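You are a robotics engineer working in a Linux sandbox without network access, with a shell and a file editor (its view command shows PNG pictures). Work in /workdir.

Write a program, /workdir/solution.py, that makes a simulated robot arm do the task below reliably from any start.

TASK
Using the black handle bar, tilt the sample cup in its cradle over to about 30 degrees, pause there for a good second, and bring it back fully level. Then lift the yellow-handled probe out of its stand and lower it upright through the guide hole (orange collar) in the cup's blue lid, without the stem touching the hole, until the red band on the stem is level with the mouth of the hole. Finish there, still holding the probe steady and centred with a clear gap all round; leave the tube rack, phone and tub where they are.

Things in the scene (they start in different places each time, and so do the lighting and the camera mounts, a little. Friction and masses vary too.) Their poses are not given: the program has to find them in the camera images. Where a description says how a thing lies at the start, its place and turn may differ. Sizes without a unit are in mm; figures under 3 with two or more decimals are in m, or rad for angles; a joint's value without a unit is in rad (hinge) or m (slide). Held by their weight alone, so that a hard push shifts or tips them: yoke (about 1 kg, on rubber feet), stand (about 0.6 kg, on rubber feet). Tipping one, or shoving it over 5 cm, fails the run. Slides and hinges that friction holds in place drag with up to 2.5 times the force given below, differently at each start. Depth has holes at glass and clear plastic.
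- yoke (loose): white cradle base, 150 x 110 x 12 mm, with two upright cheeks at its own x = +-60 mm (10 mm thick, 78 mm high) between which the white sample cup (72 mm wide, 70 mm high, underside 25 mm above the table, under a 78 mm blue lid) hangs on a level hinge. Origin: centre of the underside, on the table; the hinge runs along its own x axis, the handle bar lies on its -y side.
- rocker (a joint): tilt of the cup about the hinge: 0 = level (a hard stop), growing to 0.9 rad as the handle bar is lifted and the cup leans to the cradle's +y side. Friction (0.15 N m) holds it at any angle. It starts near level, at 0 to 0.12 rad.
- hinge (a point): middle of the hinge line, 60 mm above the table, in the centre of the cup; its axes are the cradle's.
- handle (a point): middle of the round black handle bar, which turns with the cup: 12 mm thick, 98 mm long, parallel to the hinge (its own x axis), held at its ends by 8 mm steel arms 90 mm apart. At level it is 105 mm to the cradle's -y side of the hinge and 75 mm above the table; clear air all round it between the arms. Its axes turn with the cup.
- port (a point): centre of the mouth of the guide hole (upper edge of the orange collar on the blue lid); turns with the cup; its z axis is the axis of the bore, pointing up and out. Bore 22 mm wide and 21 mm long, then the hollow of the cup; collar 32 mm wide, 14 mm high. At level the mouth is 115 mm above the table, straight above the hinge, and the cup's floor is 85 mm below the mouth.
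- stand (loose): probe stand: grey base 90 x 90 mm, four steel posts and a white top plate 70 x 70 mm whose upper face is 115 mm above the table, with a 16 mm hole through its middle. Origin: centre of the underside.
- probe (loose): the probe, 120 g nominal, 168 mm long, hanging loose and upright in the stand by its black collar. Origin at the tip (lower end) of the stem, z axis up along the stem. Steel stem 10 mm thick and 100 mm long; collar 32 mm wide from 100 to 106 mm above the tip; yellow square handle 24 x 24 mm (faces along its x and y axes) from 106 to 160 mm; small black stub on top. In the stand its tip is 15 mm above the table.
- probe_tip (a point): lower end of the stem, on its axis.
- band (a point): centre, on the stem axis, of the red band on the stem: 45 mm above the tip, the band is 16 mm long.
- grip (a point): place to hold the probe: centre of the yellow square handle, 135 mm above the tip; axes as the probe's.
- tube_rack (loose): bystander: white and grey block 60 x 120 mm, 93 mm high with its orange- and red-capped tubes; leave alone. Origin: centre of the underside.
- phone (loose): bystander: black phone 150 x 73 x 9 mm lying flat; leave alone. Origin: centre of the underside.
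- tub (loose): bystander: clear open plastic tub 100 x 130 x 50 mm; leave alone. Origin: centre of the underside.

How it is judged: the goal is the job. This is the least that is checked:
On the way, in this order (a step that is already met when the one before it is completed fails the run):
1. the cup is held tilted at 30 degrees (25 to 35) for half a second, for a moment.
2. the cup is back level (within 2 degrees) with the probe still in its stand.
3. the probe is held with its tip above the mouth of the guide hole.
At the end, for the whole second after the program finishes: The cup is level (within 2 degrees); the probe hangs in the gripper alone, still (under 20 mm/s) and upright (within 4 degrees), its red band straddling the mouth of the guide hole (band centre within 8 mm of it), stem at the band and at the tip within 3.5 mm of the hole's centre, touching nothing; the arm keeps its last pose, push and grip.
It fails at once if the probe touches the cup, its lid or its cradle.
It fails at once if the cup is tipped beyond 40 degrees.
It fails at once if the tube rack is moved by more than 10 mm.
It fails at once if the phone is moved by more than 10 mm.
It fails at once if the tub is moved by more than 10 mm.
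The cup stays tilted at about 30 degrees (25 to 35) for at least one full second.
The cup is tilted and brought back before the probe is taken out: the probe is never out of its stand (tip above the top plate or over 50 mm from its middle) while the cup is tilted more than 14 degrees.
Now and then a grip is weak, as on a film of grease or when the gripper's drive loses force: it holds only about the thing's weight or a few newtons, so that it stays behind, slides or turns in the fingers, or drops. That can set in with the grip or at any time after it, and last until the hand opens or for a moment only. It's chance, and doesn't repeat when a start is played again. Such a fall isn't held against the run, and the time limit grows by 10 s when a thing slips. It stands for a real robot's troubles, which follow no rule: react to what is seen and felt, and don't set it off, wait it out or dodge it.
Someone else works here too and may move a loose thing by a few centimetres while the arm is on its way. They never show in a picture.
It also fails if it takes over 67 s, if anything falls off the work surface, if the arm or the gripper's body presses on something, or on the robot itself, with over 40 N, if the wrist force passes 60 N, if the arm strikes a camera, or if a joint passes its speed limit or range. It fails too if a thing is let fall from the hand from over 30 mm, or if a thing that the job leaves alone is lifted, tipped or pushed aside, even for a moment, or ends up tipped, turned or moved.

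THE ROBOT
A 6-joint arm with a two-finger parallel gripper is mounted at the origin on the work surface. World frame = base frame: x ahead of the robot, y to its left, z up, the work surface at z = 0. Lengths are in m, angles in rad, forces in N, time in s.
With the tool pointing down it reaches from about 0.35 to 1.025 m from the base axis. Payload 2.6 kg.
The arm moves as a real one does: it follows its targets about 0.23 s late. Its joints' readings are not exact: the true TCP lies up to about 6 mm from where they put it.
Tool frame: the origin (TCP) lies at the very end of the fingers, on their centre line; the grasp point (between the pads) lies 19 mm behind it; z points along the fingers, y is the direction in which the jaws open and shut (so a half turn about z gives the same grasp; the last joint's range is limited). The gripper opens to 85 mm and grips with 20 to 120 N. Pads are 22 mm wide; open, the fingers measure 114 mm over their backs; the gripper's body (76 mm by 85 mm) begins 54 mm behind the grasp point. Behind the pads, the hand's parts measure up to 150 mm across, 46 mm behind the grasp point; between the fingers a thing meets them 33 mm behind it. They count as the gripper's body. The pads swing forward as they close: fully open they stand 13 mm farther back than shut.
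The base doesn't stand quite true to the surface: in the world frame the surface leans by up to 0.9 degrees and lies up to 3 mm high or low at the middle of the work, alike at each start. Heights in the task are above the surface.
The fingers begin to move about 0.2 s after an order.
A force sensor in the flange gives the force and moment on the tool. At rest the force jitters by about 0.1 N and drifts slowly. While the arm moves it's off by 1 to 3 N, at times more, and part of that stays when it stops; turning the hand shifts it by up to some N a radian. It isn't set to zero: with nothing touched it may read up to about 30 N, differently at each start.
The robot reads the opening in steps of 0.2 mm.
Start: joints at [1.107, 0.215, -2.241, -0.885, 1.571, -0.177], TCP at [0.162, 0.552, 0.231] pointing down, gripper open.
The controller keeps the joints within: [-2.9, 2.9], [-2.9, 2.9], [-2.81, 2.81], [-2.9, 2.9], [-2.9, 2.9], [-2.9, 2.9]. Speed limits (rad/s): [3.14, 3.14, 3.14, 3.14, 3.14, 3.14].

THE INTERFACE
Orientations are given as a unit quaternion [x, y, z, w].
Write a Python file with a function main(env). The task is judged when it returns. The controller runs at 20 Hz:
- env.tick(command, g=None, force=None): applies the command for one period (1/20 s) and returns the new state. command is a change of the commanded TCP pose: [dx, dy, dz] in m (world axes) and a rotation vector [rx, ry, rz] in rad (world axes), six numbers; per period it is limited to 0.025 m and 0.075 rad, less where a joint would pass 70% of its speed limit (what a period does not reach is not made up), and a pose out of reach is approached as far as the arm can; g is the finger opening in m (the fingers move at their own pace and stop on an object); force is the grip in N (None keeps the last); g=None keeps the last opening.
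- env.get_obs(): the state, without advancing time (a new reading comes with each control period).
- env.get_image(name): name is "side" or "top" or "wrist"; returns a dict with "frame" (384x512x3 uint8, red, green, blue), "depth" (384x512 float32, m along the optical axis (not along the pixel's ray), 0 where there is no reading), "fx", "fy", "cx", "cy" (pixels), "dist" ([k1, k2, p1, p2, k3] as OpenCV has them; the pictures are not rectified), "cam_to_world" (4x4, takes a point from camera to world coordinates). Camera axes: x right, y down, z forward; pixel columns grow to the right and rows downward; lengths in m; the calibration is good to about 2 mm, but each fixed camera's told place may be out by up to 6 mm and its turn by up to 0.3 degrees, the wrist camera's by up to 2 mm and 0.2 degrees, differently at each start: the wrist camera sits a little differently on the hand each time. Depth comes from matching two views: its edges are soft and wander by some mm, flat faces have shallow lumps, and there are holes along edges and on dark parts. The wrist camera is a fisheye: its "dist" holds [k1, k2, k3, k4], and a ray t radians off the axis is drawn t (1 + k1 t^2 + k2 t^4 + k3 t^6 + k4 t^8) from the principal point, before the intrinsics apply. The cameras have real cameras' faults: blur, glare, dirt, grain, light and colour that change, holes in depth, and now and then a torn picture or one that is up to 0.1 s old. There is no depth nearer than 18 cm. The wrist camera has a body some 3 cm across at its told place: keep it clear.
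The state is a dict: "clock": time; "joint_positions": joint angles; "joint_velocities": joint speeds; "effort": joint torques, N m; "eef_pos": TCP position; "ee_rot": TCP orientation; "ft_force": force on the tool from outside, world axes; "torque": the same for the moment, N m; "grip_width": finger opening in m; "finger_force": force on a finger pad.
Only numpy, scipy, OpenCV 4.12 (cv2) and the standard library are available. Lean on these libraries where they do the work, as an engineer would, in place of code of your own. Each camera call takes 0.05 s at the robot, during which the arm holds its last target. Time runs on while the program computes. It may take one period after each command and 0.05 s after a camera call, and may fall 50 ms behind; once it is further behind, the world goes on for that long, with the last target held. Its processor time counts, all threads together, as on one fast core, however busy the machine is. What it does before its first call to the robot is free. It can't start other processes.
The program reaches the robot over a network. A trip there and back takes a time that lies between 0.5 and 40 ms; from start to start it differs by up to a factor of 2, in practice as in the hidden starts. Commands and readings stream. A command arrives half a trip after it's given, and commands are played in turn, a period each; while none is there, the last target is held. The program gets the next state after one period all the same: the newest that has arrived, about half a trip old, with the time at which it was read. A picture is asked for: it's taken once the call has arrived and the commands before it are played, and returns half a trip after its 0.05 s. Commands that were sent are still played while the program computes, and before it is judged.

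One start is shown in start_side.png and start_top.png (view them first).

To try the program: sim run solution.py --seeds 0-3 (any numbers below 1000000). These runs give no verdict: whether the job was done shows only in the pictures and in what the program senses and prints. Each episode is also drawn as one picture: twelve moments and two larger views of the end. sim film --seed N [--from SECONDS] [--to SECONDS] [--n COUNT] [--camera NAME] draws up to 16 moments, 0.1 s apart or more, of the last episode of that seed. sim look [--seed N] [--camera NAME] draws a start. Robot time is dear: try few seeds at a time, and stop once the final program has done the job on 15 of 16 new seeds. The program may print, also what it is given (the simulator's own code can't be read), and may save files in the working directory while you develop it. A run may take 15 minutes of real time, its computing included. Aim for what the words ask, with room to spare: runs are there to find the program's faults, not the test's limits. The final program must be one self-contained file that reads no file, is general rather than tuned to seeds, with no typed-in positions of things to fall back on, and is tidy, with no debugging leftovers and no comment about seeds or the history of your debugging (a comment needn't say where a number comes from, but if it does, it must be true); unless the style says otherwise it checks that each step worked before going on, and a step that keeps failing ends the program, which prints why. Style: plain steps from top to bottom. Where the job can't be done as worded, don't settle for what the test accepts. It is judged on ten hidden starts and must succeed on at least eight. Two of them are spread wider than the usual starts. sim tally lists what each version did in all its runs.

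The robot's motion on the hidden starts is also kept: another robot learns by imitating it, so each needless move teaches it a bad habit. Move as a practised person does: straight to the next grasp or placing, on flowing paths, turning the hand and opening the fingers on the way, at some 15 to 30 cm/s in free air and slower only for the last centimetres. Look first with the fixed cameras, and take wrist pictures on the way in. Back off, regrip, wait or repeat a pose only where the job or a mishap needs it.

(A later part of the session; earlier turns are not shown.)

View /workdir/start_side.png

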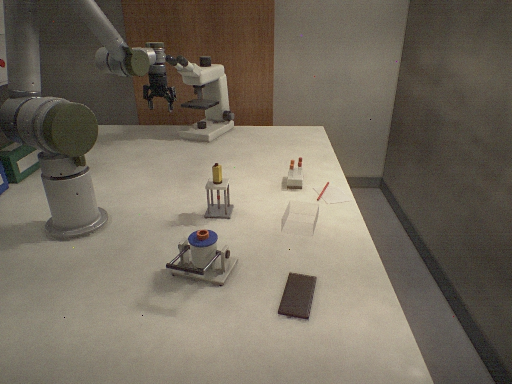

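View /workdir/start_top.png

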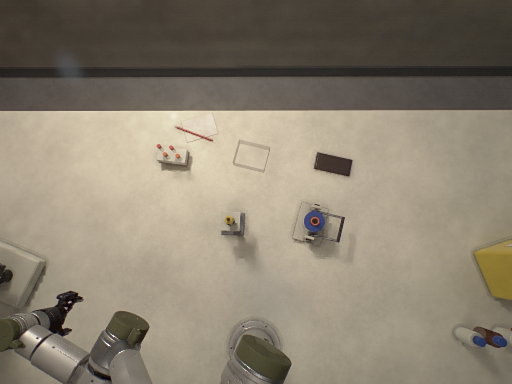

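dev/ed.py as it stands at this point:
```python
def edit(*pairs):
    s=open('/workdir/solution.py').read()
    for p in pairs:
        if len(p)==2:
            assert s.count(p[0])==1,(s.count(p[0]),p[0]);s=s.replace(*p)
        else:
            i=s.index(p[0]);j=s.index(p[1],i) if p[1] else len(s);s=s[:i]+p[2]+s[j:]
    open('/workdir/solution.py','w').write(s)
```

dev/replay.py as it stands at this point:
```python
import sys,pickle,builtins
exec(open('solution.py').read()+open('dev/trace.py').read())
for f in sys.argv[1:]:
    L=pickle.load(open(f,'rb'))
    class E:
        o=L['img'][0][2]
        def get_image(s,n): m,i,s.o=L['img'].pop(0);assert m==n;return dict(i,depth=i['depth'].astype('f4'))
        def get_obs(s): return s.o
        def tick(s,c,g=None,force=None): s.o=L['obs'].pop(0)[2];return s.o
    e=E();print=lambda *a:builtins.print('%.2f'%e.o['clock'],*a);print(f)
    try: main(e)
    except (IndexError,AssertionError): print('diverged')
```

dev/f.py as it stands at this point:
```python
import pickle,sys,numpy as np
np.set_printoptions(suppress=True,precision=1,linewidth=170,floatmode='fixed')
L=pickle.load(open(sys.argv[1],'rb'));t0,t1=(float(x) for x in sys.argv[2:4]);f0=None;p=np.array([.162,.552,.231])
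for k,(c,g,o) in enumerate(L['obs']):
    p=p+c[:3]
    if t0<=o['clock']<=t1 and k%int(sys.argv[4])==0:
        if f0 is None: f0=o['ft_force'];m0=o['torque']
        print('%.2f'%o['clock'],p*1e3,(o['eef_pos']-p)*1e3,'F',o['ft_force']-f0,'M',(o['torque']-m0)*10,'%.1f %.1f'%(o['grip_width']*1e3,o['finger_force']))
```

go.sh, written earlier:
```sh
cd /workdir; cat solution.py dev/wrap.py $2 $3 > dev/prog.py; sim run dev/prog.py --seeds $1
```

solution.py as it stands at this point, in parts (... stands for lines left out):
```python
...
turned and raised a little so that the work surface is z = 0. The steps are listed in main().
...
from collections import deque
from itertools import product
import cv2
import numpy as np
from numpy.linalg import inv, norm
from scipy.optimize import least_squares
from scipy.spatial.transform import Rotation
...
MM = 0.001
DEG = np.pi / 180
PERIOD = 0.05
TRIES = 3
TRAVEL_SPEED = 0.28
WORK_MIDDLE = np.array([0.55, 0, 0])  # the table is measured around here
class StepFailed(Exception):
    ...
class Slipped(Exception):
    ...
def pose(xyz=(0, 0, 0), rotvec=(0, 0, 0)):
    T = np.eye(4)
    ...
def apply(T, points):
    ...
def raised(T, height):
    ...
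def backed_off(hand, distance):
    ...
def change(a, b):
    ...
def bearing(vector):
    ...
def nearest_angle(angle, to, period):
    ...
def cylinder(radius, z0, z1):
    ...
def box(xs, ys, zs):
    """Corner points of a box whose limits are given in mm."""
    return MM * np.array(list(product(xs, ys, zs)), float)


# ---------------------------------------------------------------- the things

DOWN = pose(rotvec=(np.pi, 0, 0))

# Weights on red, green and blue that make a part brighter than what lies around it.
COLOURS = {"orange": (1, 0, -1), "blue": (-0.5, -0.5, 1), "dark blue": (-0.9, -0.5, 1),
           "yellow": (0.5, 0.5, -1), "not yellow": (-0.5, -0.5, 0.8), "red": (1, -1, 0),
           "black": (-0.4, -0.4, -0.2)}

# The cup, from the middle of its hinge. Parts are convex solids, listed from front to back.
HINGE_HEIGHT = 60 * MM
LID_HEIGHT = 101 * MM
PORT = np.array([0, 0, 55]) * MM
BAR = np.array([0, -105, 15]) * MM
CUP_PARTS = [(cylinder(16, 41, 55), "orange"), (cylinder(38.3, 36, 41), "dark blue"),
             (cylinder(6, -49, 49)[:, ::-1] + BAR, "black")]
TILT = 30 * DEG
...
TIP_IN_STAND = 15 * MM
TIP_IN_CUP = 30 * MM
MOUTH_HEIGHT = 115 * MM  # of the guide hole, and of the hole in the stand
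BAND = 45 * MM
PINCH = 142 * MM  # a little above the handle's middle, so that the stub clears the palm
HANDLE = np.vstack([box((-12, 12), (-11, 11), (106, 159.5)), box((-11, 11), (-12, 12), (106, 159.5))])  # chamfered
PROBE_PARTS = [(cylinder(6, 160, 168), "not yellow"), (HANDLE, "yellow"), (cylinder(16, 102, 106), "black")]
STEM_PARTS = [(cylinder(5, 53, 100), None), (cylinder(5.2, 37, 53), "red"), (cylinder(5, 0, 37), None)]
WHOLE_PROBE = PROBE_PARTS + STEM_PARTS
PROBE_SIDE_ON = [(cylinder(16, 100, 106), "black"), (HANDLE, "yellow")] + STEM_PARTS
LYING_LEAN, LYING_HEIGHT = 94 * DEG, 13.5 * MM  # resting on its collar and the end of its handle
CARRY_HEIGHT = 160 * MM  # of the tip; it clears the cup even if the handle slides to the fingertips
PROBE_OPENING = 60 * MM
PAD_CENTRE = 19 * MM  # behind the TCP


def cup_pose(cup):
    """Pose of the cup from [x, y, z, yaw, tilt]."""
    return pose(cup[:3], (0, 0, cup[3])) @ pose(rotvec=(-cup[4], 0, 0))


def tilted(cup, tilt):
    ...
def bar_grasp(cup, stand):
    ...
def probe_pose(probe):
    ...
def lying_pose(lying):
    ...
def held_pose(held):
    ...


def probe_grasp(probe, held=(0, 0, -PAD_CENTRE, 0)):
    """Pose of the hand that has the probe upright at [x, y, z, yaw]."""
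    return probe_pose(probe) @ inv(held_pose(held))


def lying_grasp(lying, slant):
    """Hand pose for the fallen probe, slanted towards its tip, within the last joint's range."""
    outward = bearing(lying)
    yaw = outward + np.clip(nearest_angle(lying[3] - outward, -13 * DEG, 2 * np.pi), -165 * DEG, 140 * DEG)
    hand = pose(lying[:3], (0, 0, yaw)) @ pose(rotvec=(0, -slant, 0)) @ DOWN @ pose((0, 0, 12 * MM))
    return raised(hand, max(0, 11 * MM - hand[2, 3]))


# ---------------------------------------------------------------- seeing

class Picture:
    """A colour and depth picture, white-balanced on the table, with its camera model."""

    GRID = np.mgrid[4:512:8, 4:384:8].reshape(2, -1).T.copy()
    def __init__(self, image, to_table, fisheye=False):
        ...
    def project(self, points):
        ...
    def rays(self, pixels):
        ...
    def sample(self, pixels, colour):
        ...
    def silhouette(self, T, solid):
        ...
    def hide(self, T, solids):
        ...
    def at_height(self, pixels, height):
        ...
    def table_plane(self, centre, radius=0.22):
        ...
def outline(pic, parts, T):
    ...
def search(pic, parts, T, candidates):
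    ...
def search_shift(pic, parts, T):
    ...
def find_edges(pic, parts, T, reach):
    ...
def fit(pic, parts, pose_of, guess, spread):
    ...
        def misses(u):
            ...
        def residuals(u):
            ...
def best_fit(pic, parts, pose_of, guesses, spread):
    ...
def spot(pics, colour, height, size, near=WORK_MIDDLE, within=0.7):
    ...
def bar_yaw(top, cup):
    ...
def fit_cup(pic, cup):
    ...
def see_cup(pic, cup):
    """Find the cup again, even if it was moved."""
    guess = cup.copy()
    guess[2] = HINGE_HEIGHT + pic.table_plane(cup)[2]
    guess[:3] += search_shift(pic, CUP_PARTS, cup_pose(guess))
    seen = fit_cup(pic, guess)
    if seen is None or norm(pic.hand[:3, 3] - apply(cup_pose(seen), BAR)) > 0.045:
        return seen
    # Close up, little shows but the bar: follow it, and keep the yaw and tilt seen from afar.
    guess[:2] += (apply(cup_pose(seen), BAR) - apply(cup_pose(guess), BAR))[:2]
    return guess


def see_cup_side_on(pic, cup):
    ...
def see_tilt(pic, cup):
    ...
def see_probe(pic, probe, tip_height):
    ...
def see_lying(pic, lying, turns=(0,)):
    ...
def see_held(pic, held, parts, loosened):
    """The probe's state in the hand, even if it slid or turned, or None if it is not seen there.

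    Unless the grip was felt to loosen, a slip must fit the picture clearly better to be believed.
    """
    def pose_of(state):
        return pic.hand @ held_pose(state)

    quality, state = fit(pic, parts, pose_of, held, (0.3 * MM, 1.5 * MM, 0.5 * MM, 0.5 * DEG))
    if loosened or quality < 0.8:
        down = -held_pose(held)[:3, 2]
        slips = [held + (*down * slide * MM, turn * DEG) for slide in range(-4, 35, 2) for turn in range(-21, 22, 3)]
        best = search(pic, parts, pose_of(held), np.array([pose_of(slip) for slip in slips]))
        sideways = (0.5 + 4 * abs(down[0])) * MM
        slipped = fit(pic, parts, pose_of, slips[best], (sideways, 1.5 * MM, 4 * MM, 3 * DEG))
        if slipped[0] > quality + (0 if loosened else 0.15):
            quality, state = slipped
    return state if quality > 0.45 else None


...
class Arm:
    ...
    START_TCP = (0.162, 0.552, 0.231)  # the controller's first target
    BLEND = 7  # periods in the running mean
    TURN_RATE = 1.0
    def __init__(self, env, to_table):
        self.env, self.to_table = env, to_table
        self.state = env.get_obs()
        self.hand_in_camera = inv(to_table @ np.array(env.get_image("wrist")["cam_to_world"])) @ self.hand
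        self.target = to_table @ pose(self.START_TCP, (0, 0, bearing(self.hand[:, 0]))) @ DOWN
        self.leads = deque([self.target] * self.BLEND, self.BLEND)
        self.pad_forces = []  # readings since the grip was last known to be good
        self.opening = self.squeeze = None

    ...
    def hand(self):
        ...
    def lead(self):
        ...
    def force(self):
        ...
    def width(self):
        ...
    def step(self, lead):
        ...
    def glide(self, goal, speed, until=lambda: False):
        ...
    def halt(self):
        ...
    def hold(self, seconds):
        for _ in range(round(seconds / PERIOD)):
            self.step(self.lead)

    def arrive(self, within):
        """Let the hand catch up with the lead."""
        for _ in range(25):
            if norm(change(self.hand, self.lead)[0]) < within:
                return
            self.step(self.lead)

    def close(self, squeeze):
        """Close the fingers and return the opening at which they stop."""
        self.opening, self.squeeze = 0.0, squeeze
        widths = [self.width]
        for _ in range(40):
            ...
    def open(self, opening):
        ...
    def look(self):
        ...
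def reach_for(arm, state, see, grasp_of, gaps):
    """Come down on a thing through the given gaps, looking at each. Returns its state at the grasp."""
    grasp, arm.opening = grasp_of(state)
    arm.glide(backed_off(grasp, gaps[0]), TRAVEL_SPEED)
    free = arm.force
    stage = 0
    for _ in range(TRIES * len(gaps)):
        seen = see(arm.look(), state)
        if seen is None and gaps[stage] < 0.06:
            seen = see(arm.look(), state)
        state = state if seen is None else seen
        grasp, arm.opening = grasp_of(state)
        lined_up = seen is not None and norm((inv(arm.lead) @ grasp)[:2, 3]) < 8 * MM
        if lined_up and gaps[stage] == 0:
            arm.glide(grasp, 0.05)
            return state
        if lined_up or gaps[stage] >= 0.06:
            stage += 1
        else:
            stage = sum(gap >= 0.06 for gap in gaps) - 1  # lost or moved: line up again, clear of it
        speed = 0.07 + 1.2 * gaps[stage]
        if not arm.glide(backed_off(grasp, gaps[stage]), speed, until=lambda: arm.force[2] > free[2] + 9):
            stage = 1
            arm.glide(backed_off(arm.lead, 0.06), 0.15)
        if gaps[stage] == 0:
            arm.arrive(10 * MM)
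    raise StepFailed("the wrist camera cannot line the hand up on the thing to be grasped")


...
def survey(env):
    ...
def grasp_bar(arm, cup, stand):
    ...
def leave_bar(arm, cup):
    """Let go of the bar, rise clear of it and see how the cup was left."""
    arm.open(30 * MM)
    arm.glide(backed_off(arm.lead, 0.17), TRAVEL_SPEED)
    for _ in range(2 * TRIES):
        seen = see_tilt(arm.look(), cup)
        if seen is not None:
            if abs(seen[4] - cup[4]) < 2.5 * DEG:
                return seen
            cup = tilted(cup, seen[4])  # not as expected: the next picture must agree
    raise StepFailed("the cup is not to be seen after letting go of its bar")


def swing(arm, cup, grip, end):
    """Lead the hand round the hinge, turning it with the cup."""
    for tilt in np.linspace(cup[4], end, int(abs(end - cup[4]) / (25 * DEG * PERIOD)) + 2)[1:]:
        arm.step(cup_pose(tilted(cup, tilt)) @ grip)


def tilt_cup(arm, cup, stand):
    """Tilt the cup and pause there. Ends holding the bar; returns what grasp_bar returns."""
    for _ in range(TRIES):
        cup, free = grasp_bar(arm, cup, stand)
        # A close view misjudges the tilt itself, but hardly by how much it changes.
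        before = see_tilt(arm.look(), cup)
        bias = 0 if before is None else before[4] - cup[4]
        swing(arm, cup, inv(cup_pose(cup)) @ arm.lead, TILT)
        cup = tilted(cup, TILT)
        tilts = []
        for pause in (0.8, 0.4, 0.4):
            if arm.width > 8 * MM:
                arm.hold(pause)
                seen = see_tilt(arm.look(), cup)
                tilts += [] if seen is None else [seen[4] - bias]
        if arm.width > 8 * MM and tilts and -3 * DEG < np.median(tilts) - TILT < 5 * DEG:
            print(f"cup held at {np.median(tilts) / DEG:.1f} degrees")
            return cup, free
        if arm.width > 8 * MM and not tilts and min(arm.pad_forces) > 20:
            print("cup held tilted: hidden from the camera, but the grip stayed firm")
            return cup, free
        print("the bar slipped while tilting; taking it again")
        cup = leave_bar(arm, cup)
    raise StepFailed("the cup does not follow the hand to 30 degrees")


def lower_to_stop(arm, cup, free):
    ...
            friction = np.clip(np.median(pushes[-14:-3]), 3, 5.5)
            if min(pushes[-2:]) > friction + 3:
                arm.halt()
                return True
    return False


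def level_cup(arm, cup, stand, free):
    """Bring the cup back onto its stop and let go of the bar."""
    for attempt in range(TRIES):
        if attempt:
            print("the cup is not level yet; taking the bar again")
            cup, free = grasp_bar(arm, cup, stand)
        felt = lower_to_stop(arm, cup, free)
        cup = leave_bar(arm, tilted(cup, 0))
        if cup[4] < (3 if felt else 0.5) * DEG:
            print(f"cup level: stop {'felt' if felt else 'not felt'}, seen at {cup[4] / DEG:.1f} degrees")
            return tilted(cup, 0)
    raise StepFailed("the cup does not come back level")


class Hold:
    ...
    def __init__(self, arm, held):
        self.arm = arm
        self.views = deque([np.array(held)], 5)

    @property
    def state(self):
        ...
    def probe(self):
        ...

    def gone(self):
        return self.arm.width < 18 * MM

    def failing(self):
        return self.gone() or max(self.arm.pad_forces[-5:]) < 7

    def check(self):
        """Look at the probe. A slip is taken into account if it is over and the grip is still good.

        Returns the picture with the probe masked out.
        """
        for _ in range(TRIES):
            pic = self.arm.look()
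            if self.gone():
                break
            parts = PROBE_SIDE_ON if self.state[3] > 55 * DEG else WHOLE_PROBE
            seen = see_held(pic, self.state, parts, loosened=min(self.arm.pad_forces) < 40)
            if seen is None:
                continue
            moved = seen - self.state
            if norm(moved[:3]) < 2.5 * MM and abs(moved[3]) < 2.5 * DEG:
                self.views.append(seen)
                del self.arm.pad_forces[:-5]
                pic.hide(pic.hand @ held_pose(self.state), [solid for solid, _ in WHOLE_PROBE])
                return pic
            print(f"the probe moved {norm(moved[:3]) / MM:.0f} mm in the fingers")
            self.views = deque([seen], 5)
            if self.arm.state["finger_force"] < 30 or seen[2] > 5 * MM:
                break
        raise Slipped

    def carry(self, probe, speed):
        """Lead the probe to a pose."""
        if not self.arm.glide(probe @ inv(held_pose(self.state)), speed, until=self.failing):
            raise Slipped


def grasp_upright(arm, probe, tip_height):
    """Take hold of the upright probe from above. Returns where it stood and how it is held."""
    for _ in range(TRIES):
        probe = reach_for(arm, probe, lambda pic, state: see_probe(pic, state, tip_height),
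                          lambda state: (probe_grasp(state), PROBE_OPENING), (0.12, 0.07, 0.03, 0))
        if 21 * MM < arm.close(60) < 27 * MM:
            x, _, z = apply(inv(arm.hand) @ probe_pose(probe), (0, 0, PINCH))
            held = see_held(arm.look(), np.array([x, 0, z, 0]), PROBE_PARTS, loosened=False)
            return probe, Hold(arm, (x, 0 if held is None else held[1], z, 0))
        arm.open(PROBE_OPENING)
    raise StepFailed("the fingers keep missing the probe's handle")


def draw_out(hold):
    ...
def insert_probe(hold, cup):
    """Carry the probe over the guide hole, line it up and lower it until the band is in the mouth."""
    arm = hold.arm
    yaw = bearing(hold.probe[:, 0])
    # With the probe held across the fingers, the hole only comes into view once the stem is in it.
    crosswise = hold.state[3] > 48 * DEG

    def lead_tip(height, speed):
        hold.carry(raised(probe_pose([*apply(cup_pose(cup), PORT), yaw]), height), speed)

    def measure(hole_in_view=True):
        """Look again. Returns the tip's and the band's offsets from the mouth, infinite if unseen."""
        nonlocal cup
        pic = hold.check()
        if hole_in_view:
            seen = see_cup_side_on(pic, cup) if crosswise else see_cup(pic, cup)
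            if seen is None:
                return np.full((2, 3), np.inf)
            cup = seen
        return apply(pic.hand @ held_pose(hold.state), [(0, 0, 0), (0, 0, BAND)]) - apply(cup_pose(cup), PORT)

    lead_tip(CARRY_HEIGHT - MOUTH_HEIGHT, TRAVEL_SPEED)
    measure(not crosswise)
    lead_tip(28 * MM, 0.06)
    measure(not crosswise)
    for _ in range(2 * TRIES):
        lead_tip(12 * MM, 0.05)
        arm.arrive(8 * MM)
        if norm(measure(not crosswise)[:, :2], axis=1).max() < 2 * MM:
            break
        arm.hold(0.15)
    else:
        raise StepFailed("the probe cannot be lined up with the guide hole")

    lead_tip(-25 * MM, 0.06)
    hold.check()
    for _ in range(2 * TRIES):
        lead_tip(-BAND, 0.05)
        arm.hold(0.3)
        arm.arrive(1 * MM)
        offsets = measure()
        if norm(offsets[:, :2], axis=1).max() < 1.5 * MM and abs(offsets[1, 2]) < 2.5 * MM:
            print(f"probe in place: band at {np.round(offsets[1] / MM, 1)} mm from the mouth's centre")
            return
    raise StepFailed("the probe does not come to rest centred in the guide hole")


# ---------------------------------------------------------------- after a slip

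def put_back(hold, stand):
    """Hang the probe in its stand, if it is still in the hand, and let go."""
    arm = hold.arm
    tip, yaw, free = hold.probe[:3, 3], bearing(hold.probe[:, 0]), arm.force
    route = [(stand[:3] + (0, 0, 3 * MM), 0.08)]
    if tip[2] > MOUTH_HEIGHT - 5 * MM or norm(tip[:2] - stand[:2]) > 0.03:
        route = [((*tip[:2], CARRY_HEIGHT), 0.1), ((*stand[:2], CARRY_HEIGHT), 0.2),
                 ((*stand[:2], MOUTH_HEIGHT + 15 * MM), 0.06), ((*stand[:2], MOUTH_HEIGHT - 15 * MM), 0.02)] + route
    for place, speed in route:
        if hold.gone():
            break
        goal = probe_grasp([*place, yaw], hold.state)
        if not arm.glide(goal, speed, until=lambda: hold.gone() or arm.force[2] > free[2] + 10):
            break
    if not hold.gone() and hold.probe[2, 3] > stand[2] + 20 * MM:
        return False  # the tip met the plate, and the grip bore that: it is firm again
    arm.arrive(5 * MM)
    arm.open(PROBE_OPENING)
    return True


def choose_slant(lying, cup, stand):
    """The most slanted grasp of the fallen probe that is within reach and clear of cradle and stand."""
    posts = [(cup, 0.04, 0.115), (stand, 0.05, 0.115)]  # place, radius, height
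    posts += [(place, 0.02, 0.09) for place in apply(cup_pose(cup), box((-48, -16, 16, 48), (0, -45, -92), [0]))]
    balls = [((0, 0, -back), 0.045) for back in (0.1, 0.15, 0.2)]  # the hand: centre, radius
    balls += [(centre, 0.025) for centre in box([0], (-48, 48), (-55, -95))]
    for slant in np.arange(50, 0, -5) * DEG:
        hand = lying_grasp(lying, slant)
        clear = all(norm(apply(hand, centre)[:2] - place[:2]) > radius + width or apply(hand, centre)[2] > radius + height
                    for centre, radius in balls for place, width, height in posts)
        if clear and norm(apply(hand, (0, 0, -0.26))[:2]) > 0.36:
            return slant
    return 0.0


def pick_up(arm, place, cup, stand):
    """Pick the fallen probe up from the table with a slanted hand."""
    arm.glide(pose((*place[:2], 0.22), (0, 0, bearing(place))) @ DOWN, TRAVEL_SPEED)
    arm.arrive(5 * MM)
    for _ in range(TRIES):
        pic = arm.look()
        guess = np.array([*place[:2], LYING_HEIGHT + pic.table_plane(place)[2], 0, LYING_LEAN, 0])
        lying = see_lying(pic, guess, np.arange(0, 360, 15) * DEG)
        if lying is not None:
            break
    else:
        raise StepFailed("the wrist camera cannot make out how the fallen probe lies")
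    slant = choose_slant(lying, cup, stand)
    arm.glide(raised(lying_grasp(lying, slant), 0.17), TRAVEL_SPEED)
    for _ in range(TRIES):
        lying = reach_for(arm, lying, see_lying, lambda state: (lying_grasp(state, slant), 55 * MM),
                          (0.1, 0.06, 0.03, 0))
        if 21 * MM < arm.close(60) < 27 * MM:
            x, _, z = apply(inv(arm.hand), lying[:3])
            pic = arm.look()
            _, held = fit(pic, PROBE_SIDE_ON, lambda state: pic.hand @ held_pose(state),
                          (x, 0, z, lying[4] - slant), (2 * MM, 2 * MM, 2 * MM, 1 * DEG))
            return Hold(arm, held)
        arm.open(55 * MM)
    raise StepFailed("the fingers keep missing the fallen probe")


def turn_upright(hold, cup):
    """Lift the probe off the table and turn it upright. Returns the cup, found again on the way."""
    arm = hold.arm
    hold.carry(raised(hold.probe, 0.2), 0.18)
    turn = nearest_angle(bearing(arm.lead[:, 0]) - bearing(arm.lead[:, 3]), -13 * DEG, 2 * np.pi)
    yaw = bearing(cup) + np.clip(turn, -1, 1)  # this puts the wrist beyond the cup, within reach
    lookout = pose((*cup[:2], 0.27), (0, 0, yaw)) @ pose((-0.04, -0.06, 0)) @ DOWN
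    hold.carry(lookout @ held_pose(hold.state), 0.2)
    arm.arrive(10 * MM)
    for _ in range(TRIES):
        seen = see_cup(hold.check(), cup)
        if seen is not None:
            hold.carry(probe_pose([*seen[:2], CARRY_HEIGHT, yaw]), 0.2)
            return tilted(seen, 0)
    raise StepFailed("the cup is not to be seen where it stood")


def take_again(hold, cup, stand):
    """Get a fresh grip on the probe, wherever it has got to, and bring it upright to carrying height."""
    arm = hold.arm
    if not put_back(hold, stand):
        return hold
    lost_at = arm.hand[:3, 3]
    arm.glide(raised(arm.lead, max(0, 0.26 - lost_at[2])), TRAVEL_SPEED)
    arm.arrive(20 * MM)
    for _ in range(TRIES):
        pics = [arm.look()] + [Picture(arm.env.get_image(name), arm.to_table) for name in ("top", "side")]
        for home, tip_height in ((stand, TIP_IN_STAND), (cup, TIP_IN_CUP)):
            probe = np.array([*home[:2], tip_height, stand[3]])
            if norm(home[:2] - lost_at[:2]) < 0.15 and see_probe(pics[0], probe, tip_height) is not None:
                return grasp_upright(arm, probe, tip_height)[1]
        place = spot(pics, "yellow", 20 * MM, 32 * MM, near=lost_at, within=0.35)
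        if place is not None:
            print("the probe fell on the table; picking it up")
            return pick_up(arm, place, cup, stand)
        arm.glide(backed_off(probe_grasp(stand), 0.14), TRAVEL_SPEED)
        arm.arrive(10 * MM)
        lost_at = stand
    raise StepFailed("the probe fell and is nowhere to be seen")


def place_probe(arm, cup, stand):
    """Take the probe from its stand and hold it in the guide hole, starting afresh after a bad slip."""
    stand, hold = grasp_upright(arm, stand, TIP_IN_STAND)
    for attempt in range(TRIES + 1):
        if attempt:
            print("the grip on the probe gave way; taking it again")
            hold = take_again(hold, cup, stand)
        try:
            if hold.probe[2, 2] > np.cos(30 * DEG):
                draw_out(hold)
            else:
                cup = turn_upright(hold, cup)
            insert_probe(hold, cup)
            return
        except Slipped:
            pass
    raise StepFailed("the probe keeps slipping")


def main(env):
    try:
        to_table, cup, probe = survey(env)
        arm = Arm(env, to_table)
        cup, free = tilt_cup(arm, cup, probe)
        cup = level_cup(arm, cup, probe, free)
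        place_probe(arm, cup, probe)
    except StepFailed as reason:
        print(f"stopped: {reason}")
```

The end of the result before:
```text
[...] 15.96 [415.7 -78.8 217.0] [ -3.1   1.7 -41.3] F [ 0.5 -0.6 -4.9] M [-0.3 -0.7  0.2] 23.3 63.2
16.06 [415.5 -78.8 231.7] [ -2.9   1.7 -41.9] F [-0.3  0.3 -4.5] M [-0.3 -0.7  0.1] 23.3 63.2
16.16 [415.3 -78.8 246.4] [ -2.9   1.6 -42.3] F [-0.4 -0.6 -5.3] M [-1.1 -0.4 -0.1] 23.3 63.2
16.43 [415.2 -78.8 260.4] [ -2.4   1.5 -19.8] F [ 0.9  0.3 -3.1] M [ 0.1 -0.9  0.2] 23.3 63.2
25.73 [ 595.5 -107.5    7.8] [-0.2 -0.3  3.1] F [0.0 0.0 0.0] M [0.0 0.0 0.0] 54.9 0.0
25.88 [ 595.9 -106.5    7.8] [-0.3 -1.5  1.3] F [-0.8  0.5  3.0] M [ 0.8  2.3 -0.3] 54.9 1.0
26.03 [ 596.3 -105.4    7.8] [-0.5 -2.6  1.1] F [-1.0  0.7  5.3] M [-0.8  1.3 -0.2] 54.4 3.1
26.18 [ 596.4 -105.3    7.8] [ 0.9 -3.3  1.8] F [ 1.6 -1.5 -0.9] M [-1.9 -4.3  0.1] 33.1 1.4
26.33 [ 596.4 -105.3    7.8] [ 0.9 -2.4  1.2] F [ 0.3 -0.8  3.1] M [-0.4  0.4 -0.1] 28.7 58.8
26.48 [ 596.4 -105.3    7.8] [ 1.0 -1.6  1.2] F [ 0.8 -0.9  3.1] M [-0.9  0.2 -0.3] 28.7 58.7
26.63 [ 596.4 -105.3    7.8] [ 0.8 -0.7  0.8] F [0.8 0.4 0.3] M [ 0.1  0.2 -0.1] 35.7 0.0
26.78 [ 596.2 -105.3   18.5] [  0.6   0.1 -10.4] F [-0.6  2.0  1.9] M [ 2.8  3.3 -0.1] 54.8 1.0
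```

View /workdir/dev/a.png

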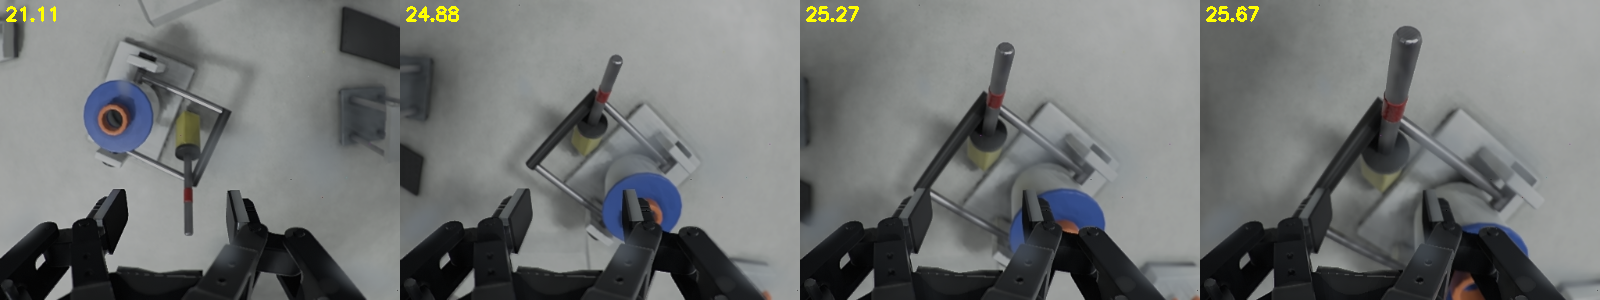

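```bash
cd /workdir/dev; python3 - <<'E'
from ed import edit
edit(('def lying_grasp','\n\n# ------','''def lying_grasp(lying, slant):
    """Hand pose for the fallen probe, slanted towards its tip, within the last joint's range."""
    middle, limit = bearing(lying) + WRIST_MIDDLE, 158 * DEG - 0.4 * slant
    yaw = np.clip(nearest_angle(lying[3], middle, 2 * np.pi), middle - limit, middle + limit)
    hand = pose(lying[:3], (0, 0, yaw)) @ pose(rotvec=(0, -slant, 0)) @ DOWN @ pose((0, 0, 14 * MM))
    lowest = lying[2] - LYING_HEIGHT + (3 + 11 * np.sin(slant)) * MM
    return raised(hand, max(0, lowest - hand[2, 3]))
'''),
('PAD_CENTRE = 19 * MM  # behind the TCP\n',''),
('DOWN = pose(rotvec=(np.pi, 0, 0))\n','''# The hand.
DOWN = pose(rotvec=(np.pi, 0, 0))
PAD_CENTRE = 19 * MM  # behind the TCP
WRIST_MIDDLE = -13 * DEG  # about the hand's yaw from straight outward when the last joint is at zero
'''),
('''            self.step(self.lead)

    def close''','''            self.step(self.lead)
        if norm(change(self.hand, self.lead)[0]) > 6 * MM:
            # The controller cut a move short at one of its limits: make up for it.
            goal, self.target = self.lead, self.hand
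            self.halt()
            self.glide(goal, 0.05)

    def close'''),
('    stage = 0\n','    stage, found = 0, False\n'),
('        state = state if seen is None else seen\n        grasp, arm','''        if seen is not None:
            state, found = seen, True
        if not found:
            arm.hold(0.15)
            continue
        grasp, arm'''),
('    def carry(self','\n\ndef grasp_upright','''    def carry(self, probe, speed):
        """Lead the probe to a pose through free air."""
        arm, free = self.arm, self.arm.force
        goal = probe @ inv(held_pose(self.state))
        if not arm.glide(goal, speed, until=lambda: self.failing() or arm.force[2] > free[2] + 12):
            if self.failing():
                raise Slipped
            arm.glide(raised(arm.lead, 0.03), 0.15)
            arm.hold(0.4)
            raise StepFailed("the probe or the hand ran into something")
'''),
('''        raise StepFailed("the probe cannot be lined up with the guide hole")
''','''        raise StepFailed("the probe cannot be lined up with the guide hole")
    if cup[4] > 5 * DEG:
        raise StepFailed("the cup is no longer level")
'''),('            return tilted(seen, 0)\n','            return seen\n'),
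('''    """Hang the probe in its stand, if it is still in the hand, and let go."""''','''    """Hang the probe in its stand, if it is still in the hand, and let go. False if it is kept."""'''),
('    posts = [(cup, 0.04','\n\ndef pick_up','''    posts = [(cup, 0.04, 0.115), (stand, 0.045, 0.115)]  # obstacles: place, radius, height
    frame = np.vstack([box((-45, -15, 15, 45), (-35, -70, -105), [0]), box((-60, 60), (-10, 10), [0])])
    posts += [(place, 0.012, 0.09) for place in apply(cup_pose(cup), frame)]
    balls = [((0, 0, -back), 0.04) for back in (0.11, 0.15, 0.2)]  # the hand: centre, radius
    balls += [(centre, 0.02) for centre in box([0], (-45, 0, 45), (-55, -95))]
    for slant in np.arange(50, -1, -5) * DEG:
        hand = lying_grasp(lying, slant)
        placed = [(apply(hand, centre), radius) for centre, radius in balls]
        clear = all(norm(centre[:2] - place[:2]) > radius + width or centre[2] > radius + height
                    for centre, radius in placed for place, width, height in posts)
        square = abs(hand[:3, 1] @ lying_pose(lying)[:3, 2]) < 0.1
        if clear and (square or slant == 0) and norm(apply(hand, (0, 0, -0.26))[:2]) > 0.36:
            return slant
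    raise StepFailed("the probe fell where the hand cannot get at it")
'''),
('''        if 21 * MM < arm.close(60) < 27 * MM:
            x, _, z = apply(inv(arm.hand), lying''','''        if 21 * MM < arm.close(80) < 25 * MM:
            x, _, z = apply(inv(arm.hand), lying'''),
('            _, held = fit(pic, PROBE_SIDE_ON','        arm.open(55','''            quality, held = fit(pic, PROBE_SIDE_ON, lambda state: pic.hand @ held_pose(state),
                                (x, 0, z, lying[4] - slant), (2 * MM, 2 * MM, 2 * MM, 1 * DEG))
            if quality > 0.4:
                return Hold(arm, held)
'''),
('bearing(arm.lead[:, 3]), -13 * DEG','bearing(arm.lead[:, 3]), WRIST_MIDDLE'),
('    hold.carry(raised(hold.probe, 0.2), 0.18)\n','    hold.carry(backed_off(arm.lead, 0.1) @ held_pose(hold.state), 0.12)\n    hold.carry(raised(hold.probe, 0.12), 0.2)\n'),
('''        to_table, cup, probe = survey(env)
''','''        to_table, cup, stand = survey(env)
'''),('tilt_cup(arm, cup, probe)','tilt_cup(arm, cup, stand)'),('level_cup(arm, cup, probe, free)','level_cup(arm, cup, stand, free)'),('place_probe(arm, cup, probe)','place_probe(arm, cup, stand)'))
E
cd ..; rm dev/run_*; sh dev/go.sh 106-107 dev/drop.py dev/w.py; sh dev/go.sh 111 dev/drop.py dev/w.py; echo "WHEN,LONG=.4,.5" > dev/w2.py; sh dev/go.sh 108 dev/drop.py dev/w2.py
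cat > dev/bar.py <<'E'
_S={}
def fault(o,g,force):
    if 't' not in _S and o['finger_force']>20: _S['t']=o['clock']
    if 't' in _S and .7<o['clock']-_S['t']<1.1: return .016,force
    return g,force
E
sh dev/go.sh 109 dev/bar.py
cat > dev/back.py <<'E'
_f=Hold.failing;_n=[0]
def _failing(s):
    _n[0]+=1
    return _n[0]==38 or _f(s)
Hold.failing=_failing
E
sh dev/go.sh 110 dev/back.py
```

```text
seed 106: ran (36.4 s, 0.63 s of it while the program computed)
  peaks (forces smoothed over 0.04 s; joint_speed as a share of its limit): {'wrist_N': 9.61, 'joint_speed': 0.55}
  printed:
    9.26 cup held at 32.3 degrees
    12.85 cup level: stop felt, seen at 0.8 degrees
    19.52 the grip on the probe gave way; taking it again
    20.69 the probe fell on the table; picking it up
    34.81 probe in place: band at [0.8 0.2 0.6] mm from the mouth's centre
    dev/run_124732.pkl
seed 107: ran (36.54 s, 0.78 s of it while the program computed)
  peaks (forces smoothed over 0.04 s; joint_speed as a share of its limit): {'wrist_N': 13.24, 'joint_speed': 0.48}
  printed:
    8.66 cup held at 31.4 degrees
    12.55 cup level: stop felt, seen at 0.3 degrees
    18.37 the grip on the probe gave way; taking it again
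    19.39 the probe fell on the table; picking it up
    30.61 the probe moved 3 mm in the fingers
    34.98 probe in place: band at [ 0.3 -0.9  1.4] mm from the mouth's centre
    dev/run_125090.pkl
seed 106 drawn, picture: /workdir/pics/film_62_106.png
seed 107 drawn, picture: /workdir/pics/film_62_107.png
2 run
seed 111: ran (38.81 s, 0.16 s of it while the program computed)
  peaks (forces smoothed over 0.04 s; joint_speed as a share of its limit): {'wrist_N': 13.84, 'joint_speed': 0.7}
  printed:
    8.76 cup held at 30.8 degrees
    12.65 cup level: stop felt, seen at -0.1 degrees
    18.92 the grip on the probe gave way; taking it again
    19.89 the probe fell on the table; picking it up
    35.38 the probe moved 6 mm in the fingers
    37.27 probe in place: band at [-0.   0.3 -1.1] mm from the mouth's centre
    dev/run_125125.pkl
seed 111 drawn, picture: /workdir/pics/film_63_111.png
1 run
seed 108: stopped at 18.37 s: the force at the wrist passed 60 N (18.37 s)
  peaks (forces smoothed over 0.04 s; joint_speed as a share of its limit): {'wrist_N': 60.13, 'joint_speed': 0.51}; upsets: ['yoke was moved 27 mm at 2.3 s']
  printed:
    8.55 cup held at 31.0 degrees
    12.25 cup level: stop felt, seen at 0.9 degrees
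    16.43 the grip on the probe gave way; taking it again
    dev/run_122108.pkl
seed 108 drawn, picture: /workdir/pics/film_64_108.png
1 run
seed 109: ran (31.95 s, 0.12 s of it while the program computed)
  peaks (forces smoothed over 0.04 s; joint_speed as a share of its limit): {'wrist_N': 12.76, 'joint_speed': 0.37}
  printed:
    8.57 the bar slipped while tilting; taking it again
    15.81 cup held at 31.1 degrees
    19.16 cup level: stop felt, seen at 0.4 degrees
    30.39 probe in place: band at [ 0.5 -0.4  1.4] mm from the mouth's centre
    dev/run_123392.pkl
seed 109 drawn, picture: /workdir/pics/film_65_109.png
1 run
seed 110: ran (20.46 s)
  peaks (forces smoothed over 0.04 s; joint_speed as a share of its limit): {'wrist_N': 14.92, 'joint_speed': 0.31}
  printed:
    9.12 cup held at 30.5 degrees
    12.30 cup level: stop felt, seen at -0.3 degrees
    18.98 stopped: the probe or the hand ran into something
    dev/run_123229.pkl
seed 110 drawn, picture: /workdir/pics/film_66_110.png
1 run
```

```bash
cd /workdir; mkdir -p dev/r7; cp dev/run_* dev/r7;  python3 dev/replay.py dev/run_122108.pkl | awk '$1>14'; python3 dev/f.py dev/run_122108.pkl 15.7 19 2;  python3 dev/replay.py dev/run_125125.pkl | awk '$1>28'; python3 dev/f.py dev/run_125125.pkl 33.5 38 6; python3 - <<'E'
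import cv2,numpy as np
cv2.imwrite('dev/b.png',np.hstack([cv2.imread('pics/film_%s.png'%n)[675:,40:560] for n in('62_106','62_107','63_111')]))
E
```

View /workdir/dev/b.png

```text
14.48 see_probe z204 ([557.5, -244.6, 15.4], [14.8]) [0.88]
15.32 see_probe z145 ([556.9, -244.6, 15.0], [14.9]) [0.88]
16.07 see_held z139 ([-0.5, 0.1, -22.9], [3.8]) [0.74, 0.92]
16.43 the grip on the probe gave way; taking it again
18.32 diverged
15.72 [ 555.5 -245.2  137.7] [ 0.6 -0.2  1.0] F [0.0 0.0 0.0] M [0.0 0.0 0.0] 45.5 0.0
15.82 [ 555.5 -245.2  137.7] [ 0.5 -0.1  0.7] F [ 0.2  0.4 -0.5] M [-0.0 -0.0 -0.0] 30.5 0.0
15.93 [ 555.5 -245.2  137.7] [ 0.5 -0.2  0.9] F [-0.1  0.9 -0.2] M [-0.3 -0.5 -0.0] 23.3 59.7
16.12 [ 555.5 -245.2  138.8] [ 0.5 -0.3 -0.2] F [-0.1 -0.4 -0.4] M [-0.7 -0.4 -0.0] 23.5 42.7
16.23 [ 555.5 -245.2  144.0] [ 0.3 -0.1 -5.7] F [ 0.0 -0.2  0.2] M [-1.3 -0.5  0.0] 23.9 4.7
16.32 [ 555.4 -245.2  153.4] [  0.3   0.0 -15.2] F [-0.2 -0.4 -0.3] M [-0.8 -0.2 -0.0] 23.9 4.2
16.43 [ 555.2 -245.3  166.9] [ -1.1   0.9 -28.5] F [-0.1  0.3 -2.9] M [-0.7 -0.1 -0.1] 23.9 4.1
16.52 [ 555.3 -245.3  165.4] [ -2.6   1.8 -20.3] F [-0.1 -0.6 -1.0] M [-3.2 -0.7 -0.1] 23.9 3.8
16.62 [ 555.4 -245.3  161.7] [-1.0  1.4 -5.1] F [-0.2  1.1 -0.4] M [ 0.6 -0.1 -0.0] 26.8 0.0
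16.73 [ 555.6 -245.3  156.1] [-0.1  0.2  6.6] F [-0.6  0.3  0.3] M [ 0.2  0.3 -0.1] 27.0 0.1
16.82 [ 555.8 -245.3  149.4] [-0.6  0.5 12.9] F [-0.8  0.2 -1.4] M [ 0.2  0.2 -0.0] 27.0 0.1
16.93 [ 555.9 -245.3  144.7] [ 0.2  0.2 16.5] F [-0.8  1.4  1.1] M [ 1.3  0.5 -0.0] 27.0 0.3
17.02 [ 556.0 -245.2  142.1] [ 0.9 -0.7 13.6] F [-0.9  1.1 -0.7] M [ 0.9  0.5 -0.0] 27.0 0.2
17.12 [ 556.0 -245.2  141.6] [ 2.7 -1.8 10.5] F [-3.6  3.9 11.7] M [6.8 8.7 0.0] 22.9 60.9
17.23 [ 556.0 -245.2  141.6] [ 4.9 -3.1 10.4] F [-14.2   8.7  36.0] M [22.0 33.4  0.2] 22.9 64.1
17.32 [ 556.0 -245.2  141.6] [ 5.6 -3.4 10.4] F [-21.2  13.0  47.6] M [33.8 49.6 -0.0] 22.9 65.8
17.43 [ 556.0 -245.2  141.6] [ 6.3 -3.7 10.3] F [-17.4  11.7  47.9] M [31.2 43.4 -0.9] 22.9 65.8
17.52 [ 556.0 -245.2  141.6] [ 6.4 -3.7 10.3] F [-18.3  12.3  48.6] M [32.2 45.1 -0.7] 22.9 65.9
17.62 [ 556.0 -245.2  141.6] [ 6.4 -3.8 10.3] F [-19.1  13.0  48.7] M [32.9 46.1 -0.7] 22.9 65.9
17.73 [ 556.0 -245.2  141.6] [ 6.5 -3.8 10.3] F [-19.5  13.2  49.5] M [33.7 47.0 -0.6] 22.9 66.0
17.82 [ 556.0 -245.2  141.6] [ 6.5 -3.8 10.3] F [-19.6  13.6  49.9] M [34.2 47.3 -0.7] 22.9 66.0
17.93 [ 556.0 -245.2  141.6] [ 6.5 -3.8 10.3] F [-19.5  13.7  50.0] M [34.4 47.5 -0.6] 22.9 66.0
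18.02 [ 556.0 -245.2  141.6] [ 6.5 -3.8 10.3] F [-19.5  13.6  50.2] M [34.4 47.5 -0.6] 22.9 66.0
18.12 [ 555.6 -245.0  140.9] [ 6.9 -4.1 11.1] F [-19.7  13.5  50.3] M [34.3 47.5 -0.6] 22.9 66.0
18.23 [ 554.5 -244.3  139.2] [ 8.0 -4.7 12.8] F [-19.9  13.6  50.8] M [34.6 47.9 -0.6] 22.9 66.1
18.32 [ 552.8 -243.4  136.5] [ 9.8 -5.7 15.5] F [-21.0  14.1  53.2] M [36.3 50.5 -0.6] 22.9 66.5
30.71 see_held z266 ([-15.4, 1.0, -11.2], [64.7]) [0.74, 0.85]
30.71 see_cup z266 ([549.3, 83.5, 64.1], [5.9, -0.4]) [0.96]
32.00 see_held z278 ([-15.4, 0.9, -11.2], [64.7]) [0.66, 0.73]
32.40 see_held z280 ([-15.3, 1.0, -10.9], [64.7]) [0.81]
33.10 see_held z260 ([-15.4, 1.0, -11.0], [64.8]) [0.84]
33.84 see_held z237 ([-15.4, 1.0, -11.0], [64.8]) [0.84]
34.83 see_held z197 ([-15.3, 1.0, -10.9], [65.0]) [0.75, 0.77]
34.83 see_cup_side_on z197 ([549.0, 82.6, 60.6], [6.2, 0.7]) [0.86, 0.88]
35.38 see_held z194 ([-17.3, 0.2, -5.2], [64.6]) [0.65, 0.82]
35.38 the probe moved 6 mm in the fingers
35.47 see_held z194 ([-17.3, 0.1, -5.1], [64.7]) [0.69, 0.77]
35.47 see_cup_side_on z194 ([548.9, 82.6, 60.5], [6.3, 0.8]) [0.89, 0.88]
37.27 see_held z193 ([-17.3, -0.0, -5.1], [64.8]) [0.65, 0.68]
37.27 see_cup_side_on z193 ([548.8, 82.7, 60.4], [6.3, 0.8]) [0.88, 0.88]
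37.27 probe in place: band at [-0.1  0.2 -1.1] mm from the mouth's centre
33.75 [503.0 103.0 221.0] [ 40.4 -19.2  17.1] F [0.0 0.0 0.0] M [0.0 0.0 0.0] 21.8 81.2
34.14 [503.2 103.0 205.0] [ 40.6 -18.9  15.9] F [ 0.3  0.3 -0.1] M [-0.0  0.2  0.0] 21.8 81.2
34.44 [503.4 103.1 193.6] [ 40.3 -18.9  12.2] F [0.5 0.2 1.1] M [-0.0 -0.1  0.0] 21.8 81.2
34.74 [503.4 103.1 192.6] [ 40.4 -18.9   4.1] F [ 0.1 -0.6  0.4] M [-0.0 -0.1 -0.1] 21.8 81.2
35.13 [503.1 103.2 189.8] [ 40.9 -19.0   5.0] F [ 0.8 -0.3 -0.1] M [-0.0  0.1 -0.0] 21.8 81.2
35.62 [504.7 102.8 189.2] [ 38.9 -18.6   2.6] F [ 0.1 -0.1  0.2] M [-0.1  0.1 -0.1] 21.8 81.2
35.92 [508.9 101.7 189.7] [ 36.0 -17.6   0.5] F [-0.2  0.4 -0.3] M [-0.0 -0.2 -0.1] 21.8 81.2
36.22 [508.9 101.7 189.7] [ 40.2 -17.9   2.1] F [ 0.3 -0.2  0.1] M [-0.1 -0.0  0.1] 21.8 81.3
36.52 [508.9 101.7 189.7] [ 40.4 -17.9   2.5] F [0.2 0.0 0.4] M [-0.2  0.2  0.1] 21.8 81.3
36.82 [508.9 101.7 189.7] [ 40.4 -18.1   2.6] F [0.1 0.8 0.6] M [-0.2  0.0  0.0] 21.8 81.3
37.12 [508.9 101.7 189.7] [ 40.4 -18.9   2.6] F [-0.6  0.3  0.3] M [ 0.2  0.6 -0.2] 21.8 81.2
```

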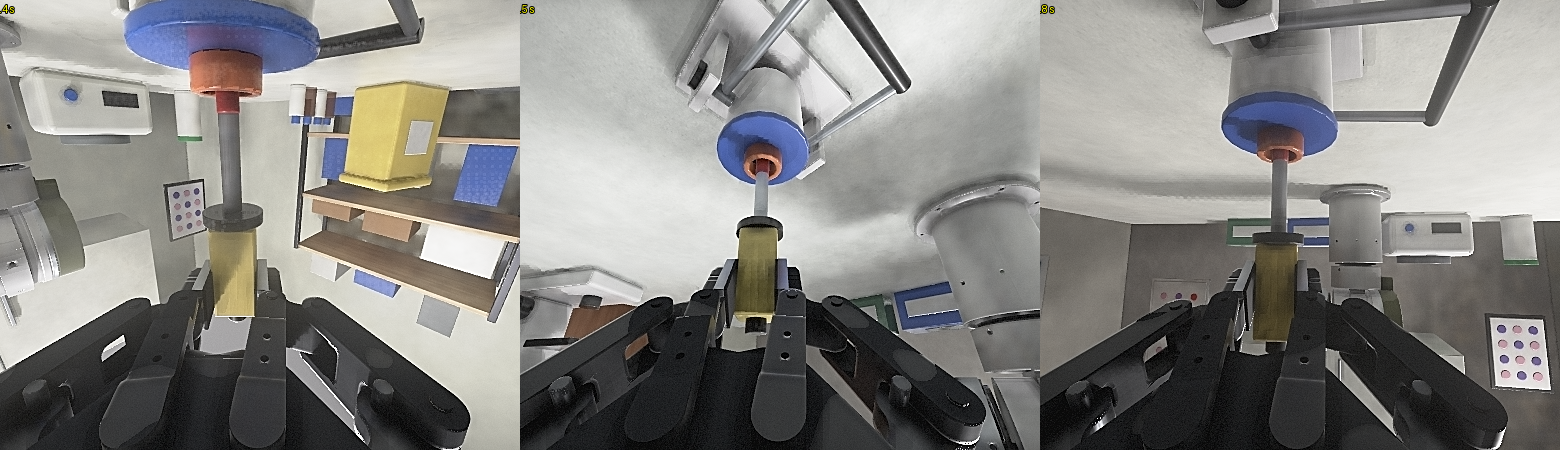

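```bash
cd /workdir/dev; python3 - <<'E'
from ed import edit
edit(('    if loosened or quality < 0.8:\n','    if loosened or quality < (0.7 if held[3] < 25 * DEG else 0.42):\n'),
('''            quality, state = slipped
    return state if quality > 0.45''','''            quality, state = slipped
    return state if quality > 0.4'''),
('''        if norm(change(self.hand, self.lead)[0]) > 6 * MM:
            # The controller cut a move short at one of its limits: make up for it.''','''        if norm(change(self.hand, self.lead)[0]) > 6 * MM and norm(self.force - self.first_force) < 15:
            # Nothing is in the way, so the controller cut a move short at a limit: make up for it.'''),
('        self.opening = self.squeeze = None\n','        self.first_force = self.force\n        self.opening = self.squeeze = None\n'),
('''        self.views = deque([np.array(held)], 5)
''','''        self.views = deque([np.array(held)], 5)
        self.slips = 0
'''),
('    def check(self):','''    def firm(self):
        """Whether the grip is fit to go on with after a slip."""
        squeezing = not self.gone() and self.arm.state["finger_force"] > 30
        return squeezing and self.state[2] < 4 * MM and self.slips < 3

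    def check(self):'''),
('''            if self.arm.state["finger_force"] < 30 or seen[2] > 5 * MM:''','''            self.slips += 1
            if not self.firm():'''),
('''            if self.failing():
                raise Slipped
''','''            if arm.force[2] <= free[2] + 12:
                raise Slipped
'''),
('def put_back','\n\ndef choose_slant','''def stop_and_check(hold):
    """Bring the hand to rest and see how the probe sits. Returns whether it is still held firmly."""
    hold.arm.arrive(4 * MM)
    try:
        hold.check()
    except Slipped:
        return False
    return hold.firm()


def put_back(hold, stand):
    """Hang the probe in its stand, short of its seat. It may slide on, so each leg starts with a look."""
    arm = hold.arm
    tip, yaw, free = hold.probe[:3, 3], bearing(hold.probe[:, 0]), arm.force
    route = [((*stand[:2], stand[2] + gap), 0.07) for gap in (45 * MM, 12 * MM) if tip[2] > stand[2] + gap + 6 * MM]
    if tip[2] > MOUTH_HEIGHT - 5 * MM or norm(tip[:2] - stand[:2]) > 0.03:
        route = [((*tip[:2], CARRY_HEIGHT), 0.1), ((*stand[:2], CARRY_HEIGHT - 15 * MM), 0.2),
                 ((*stand[:2], MOUTH_HEIGHT + 10 * MM), 0.06), ((*stand[:2], MOUTH_HEIGHT - 8 * MM), 0.012),
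                 ((*stand[:2], stand[2] + 45 * MM), 0.1), ((*stand[:2], stand[2] + 12 * MM), 0.07)]
    for place, speed in route:
        if hold.gone():
            return
        arm.glide(probe_grasp([*place, yaw], hold.state), speed, until=lambda: hold.gone() or arm.force[2] > free[2] + 10)
        if arm.force[2] > free[2] + 10:
            arm.glide(raised(arm.lead, 0.02), 0.15)
            return
        stop_and_check(hold)
'''),
('''    if not put_back(hold, stand):
        return hold
    lost_at = arm.hand[:3, 3]
''','''    if stop_and_check(hold):
        return hold
    put_back(hold, stand)
    if not hold.gone() and hold.probe[2, 3] > stand[2] + 25 * MM:
        hold.slips = 0
        return hold  # the tip met the stand, and the grip bore that
    arm.open(PROBE_OPENING)
    lost_at = arm.hand[:3, 3]
'''),
('''    """Get a fresh grip on the probe, wherever it has got to, and bring it upright to carrying height."""''','''    """Get a sound grip on the probe, wherever it has got to."""'''),
('gave way; taking it again','gave way'))
edit(('''    route = [((*stand[:2], stand[2] + gap)''','''    for place, speed in route''','''    route = [(stand[:3] + (0, 0, gap), 0.08) for gap in (45 * MM, 12 * MM)]
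    if tip[2] > MOUTH_HEIGHT - 5 * MM or norm(tip[:2] - stand[:2]) > 0.03:
        route = [((*tip[:2], CARRY_HEIGHT), 0.1), ((*stand[:2], MOUTH_HEIGHT + 30 * MM), 0.2),
                 ((*stand[:2], MOUTH_HEIGHT + 10 * MM), 0.06), ((*stand[:2], MOUTH_HEIGHT - 8 * MM), 0.012)] + route
    else:
        route = [(place, speed) for place, speed in route if place[2] < tip[2] - 6 * MM]
'''),
('        arm.glide(probe_grasp([*place, yaw], hold.state), speed, until=','        goal = probe_grasp([*place, yaw], hold.state)\n        arm.glide(goal, speed, until='))
E
cd ..; cat >> dev/back.py <<'E'
_g=Hold.firm
Hold.firm=lambda s: _n[0]!=38 and _g(s)
E
rm dev/run_*; sh dev/go.sh 108 dev/drop.py dev/w2.py; echo "WHEN,LONG=.15,.45" > dev/w3.py; sh dev/go.sh 113 dev/drop.py dev/w3.py;echo "WHEN,LONG=.75,.4" > dev/w3.py; sh dev/go.sh 114 dev/drop.py dev/w3.py; sh dev/go.sh 110 dev/back.py;sh dev/go.sh 112 dev/back.py
```

```text
seed 108: ran (32.82 s, 0.07 s of it while the program computed)
  peaks (forces smoothed over 0.04 s; joint_speed as a share of its limit): {'wrist_N': 16.01, 'joint_speed': 0.51}; upsets: ['yoke was moved 27 mm at 2.3 s']
  printed:
    8.55 cup held at 31.0 degrees
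    12.25 cup level: stop felt, seen at 0.9 degrees
    16.77 the grip on the probe gave way
    21.36 the grip on the probe gave way
    21.75 the probe moved 23 mm in the fingers
    31.26 probe in place: band at [ 0.3 -0.4  1.4] mm from the mouth's centre
    dev/run_122108.pkl
seed 108 drawn, picture: /workdir/pics/film_67_108.png
1 run
seed 113: ran (27.77 s, 0.08 s of it while the program computed)
  peaks (forces smoothed over 0.04 s; joint_speed as a share of its limit): {'wrist_N': 16.09, 'joint_speed': 0.33}
  printed:
    8.61 cup held at 30.9 degrees
    12.35 cup level: stop felt, seen at 0.3 degrees
    16.38 the grip on the probe gave way
    26.18 probe in place: band at [ 0.6 -0.7  1.3] mm from the mouth's centre
    dev/run_124982.pkl
seed 113 drawn, picture: /workdir/pics/film_68_113.png
1 run
seed 114: ran (30.86 s, 0.09 s of it while the program computed)
  peaks (forces smoothed over 0.04 s; joint_speed as a share of its limit): {'wrist_N': 10.04, 'joint_speed': 0.26}
  printed:
    9.81 cup held at 30.6 degrees
    14.00 cup level: stop felt, seen at 0.7 degrees
    19.55 the grip on the probe gave way
    29.27 probe in place: band at [ 0. -1.  1.] mm from the mouth's centre
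    dev/run_122212.pkl
seed 114 drawn, picture: /workdir/pics/film_69_114.png
1 run
seed 110: ran (35.93 s, 0.08 s of it while the program computed)
  peaks (forces smoothed over 0.04 s; joint_speed as a share of its limit): {'wrist_N': 14.92, 'joint_speed': 0.31}
  printed:
    9.12 cup held at 30.5 degrees
    12.30 cup level: stop felt, seen at -0.3 degrees
    18.32 the grip on the probe gave way
    34.37 probe in place: band at [ 0.3 -0.6  1.3] mm from the mouth's centre
    dev/run_123229.pkl
seed 110 drawn, picture: /workdir/pics/film_70_110.png
1 run
seed 112: ran (35.48 s, 0.08 s of it while the program computed)
  peaks (forces smoothed over 0.04 s; joint_speed as a share of its limit): {'wrist_N': 15.21, 'joint_speed': 0.31}
  printed:
    8.12 cup held at 31.2 degrees
    12.20 cup level: stop felt, seen at -0.5 degrees
    17.60 the grip on the probe gave way
    33.92 probe in place: band at [ 0.5 -0.4  1.4] mm from the mouth's centre
    dev/run_123562.pkl
seed 112 drawn, picture: /workdir/pics/film_71_112.png
1 run
```

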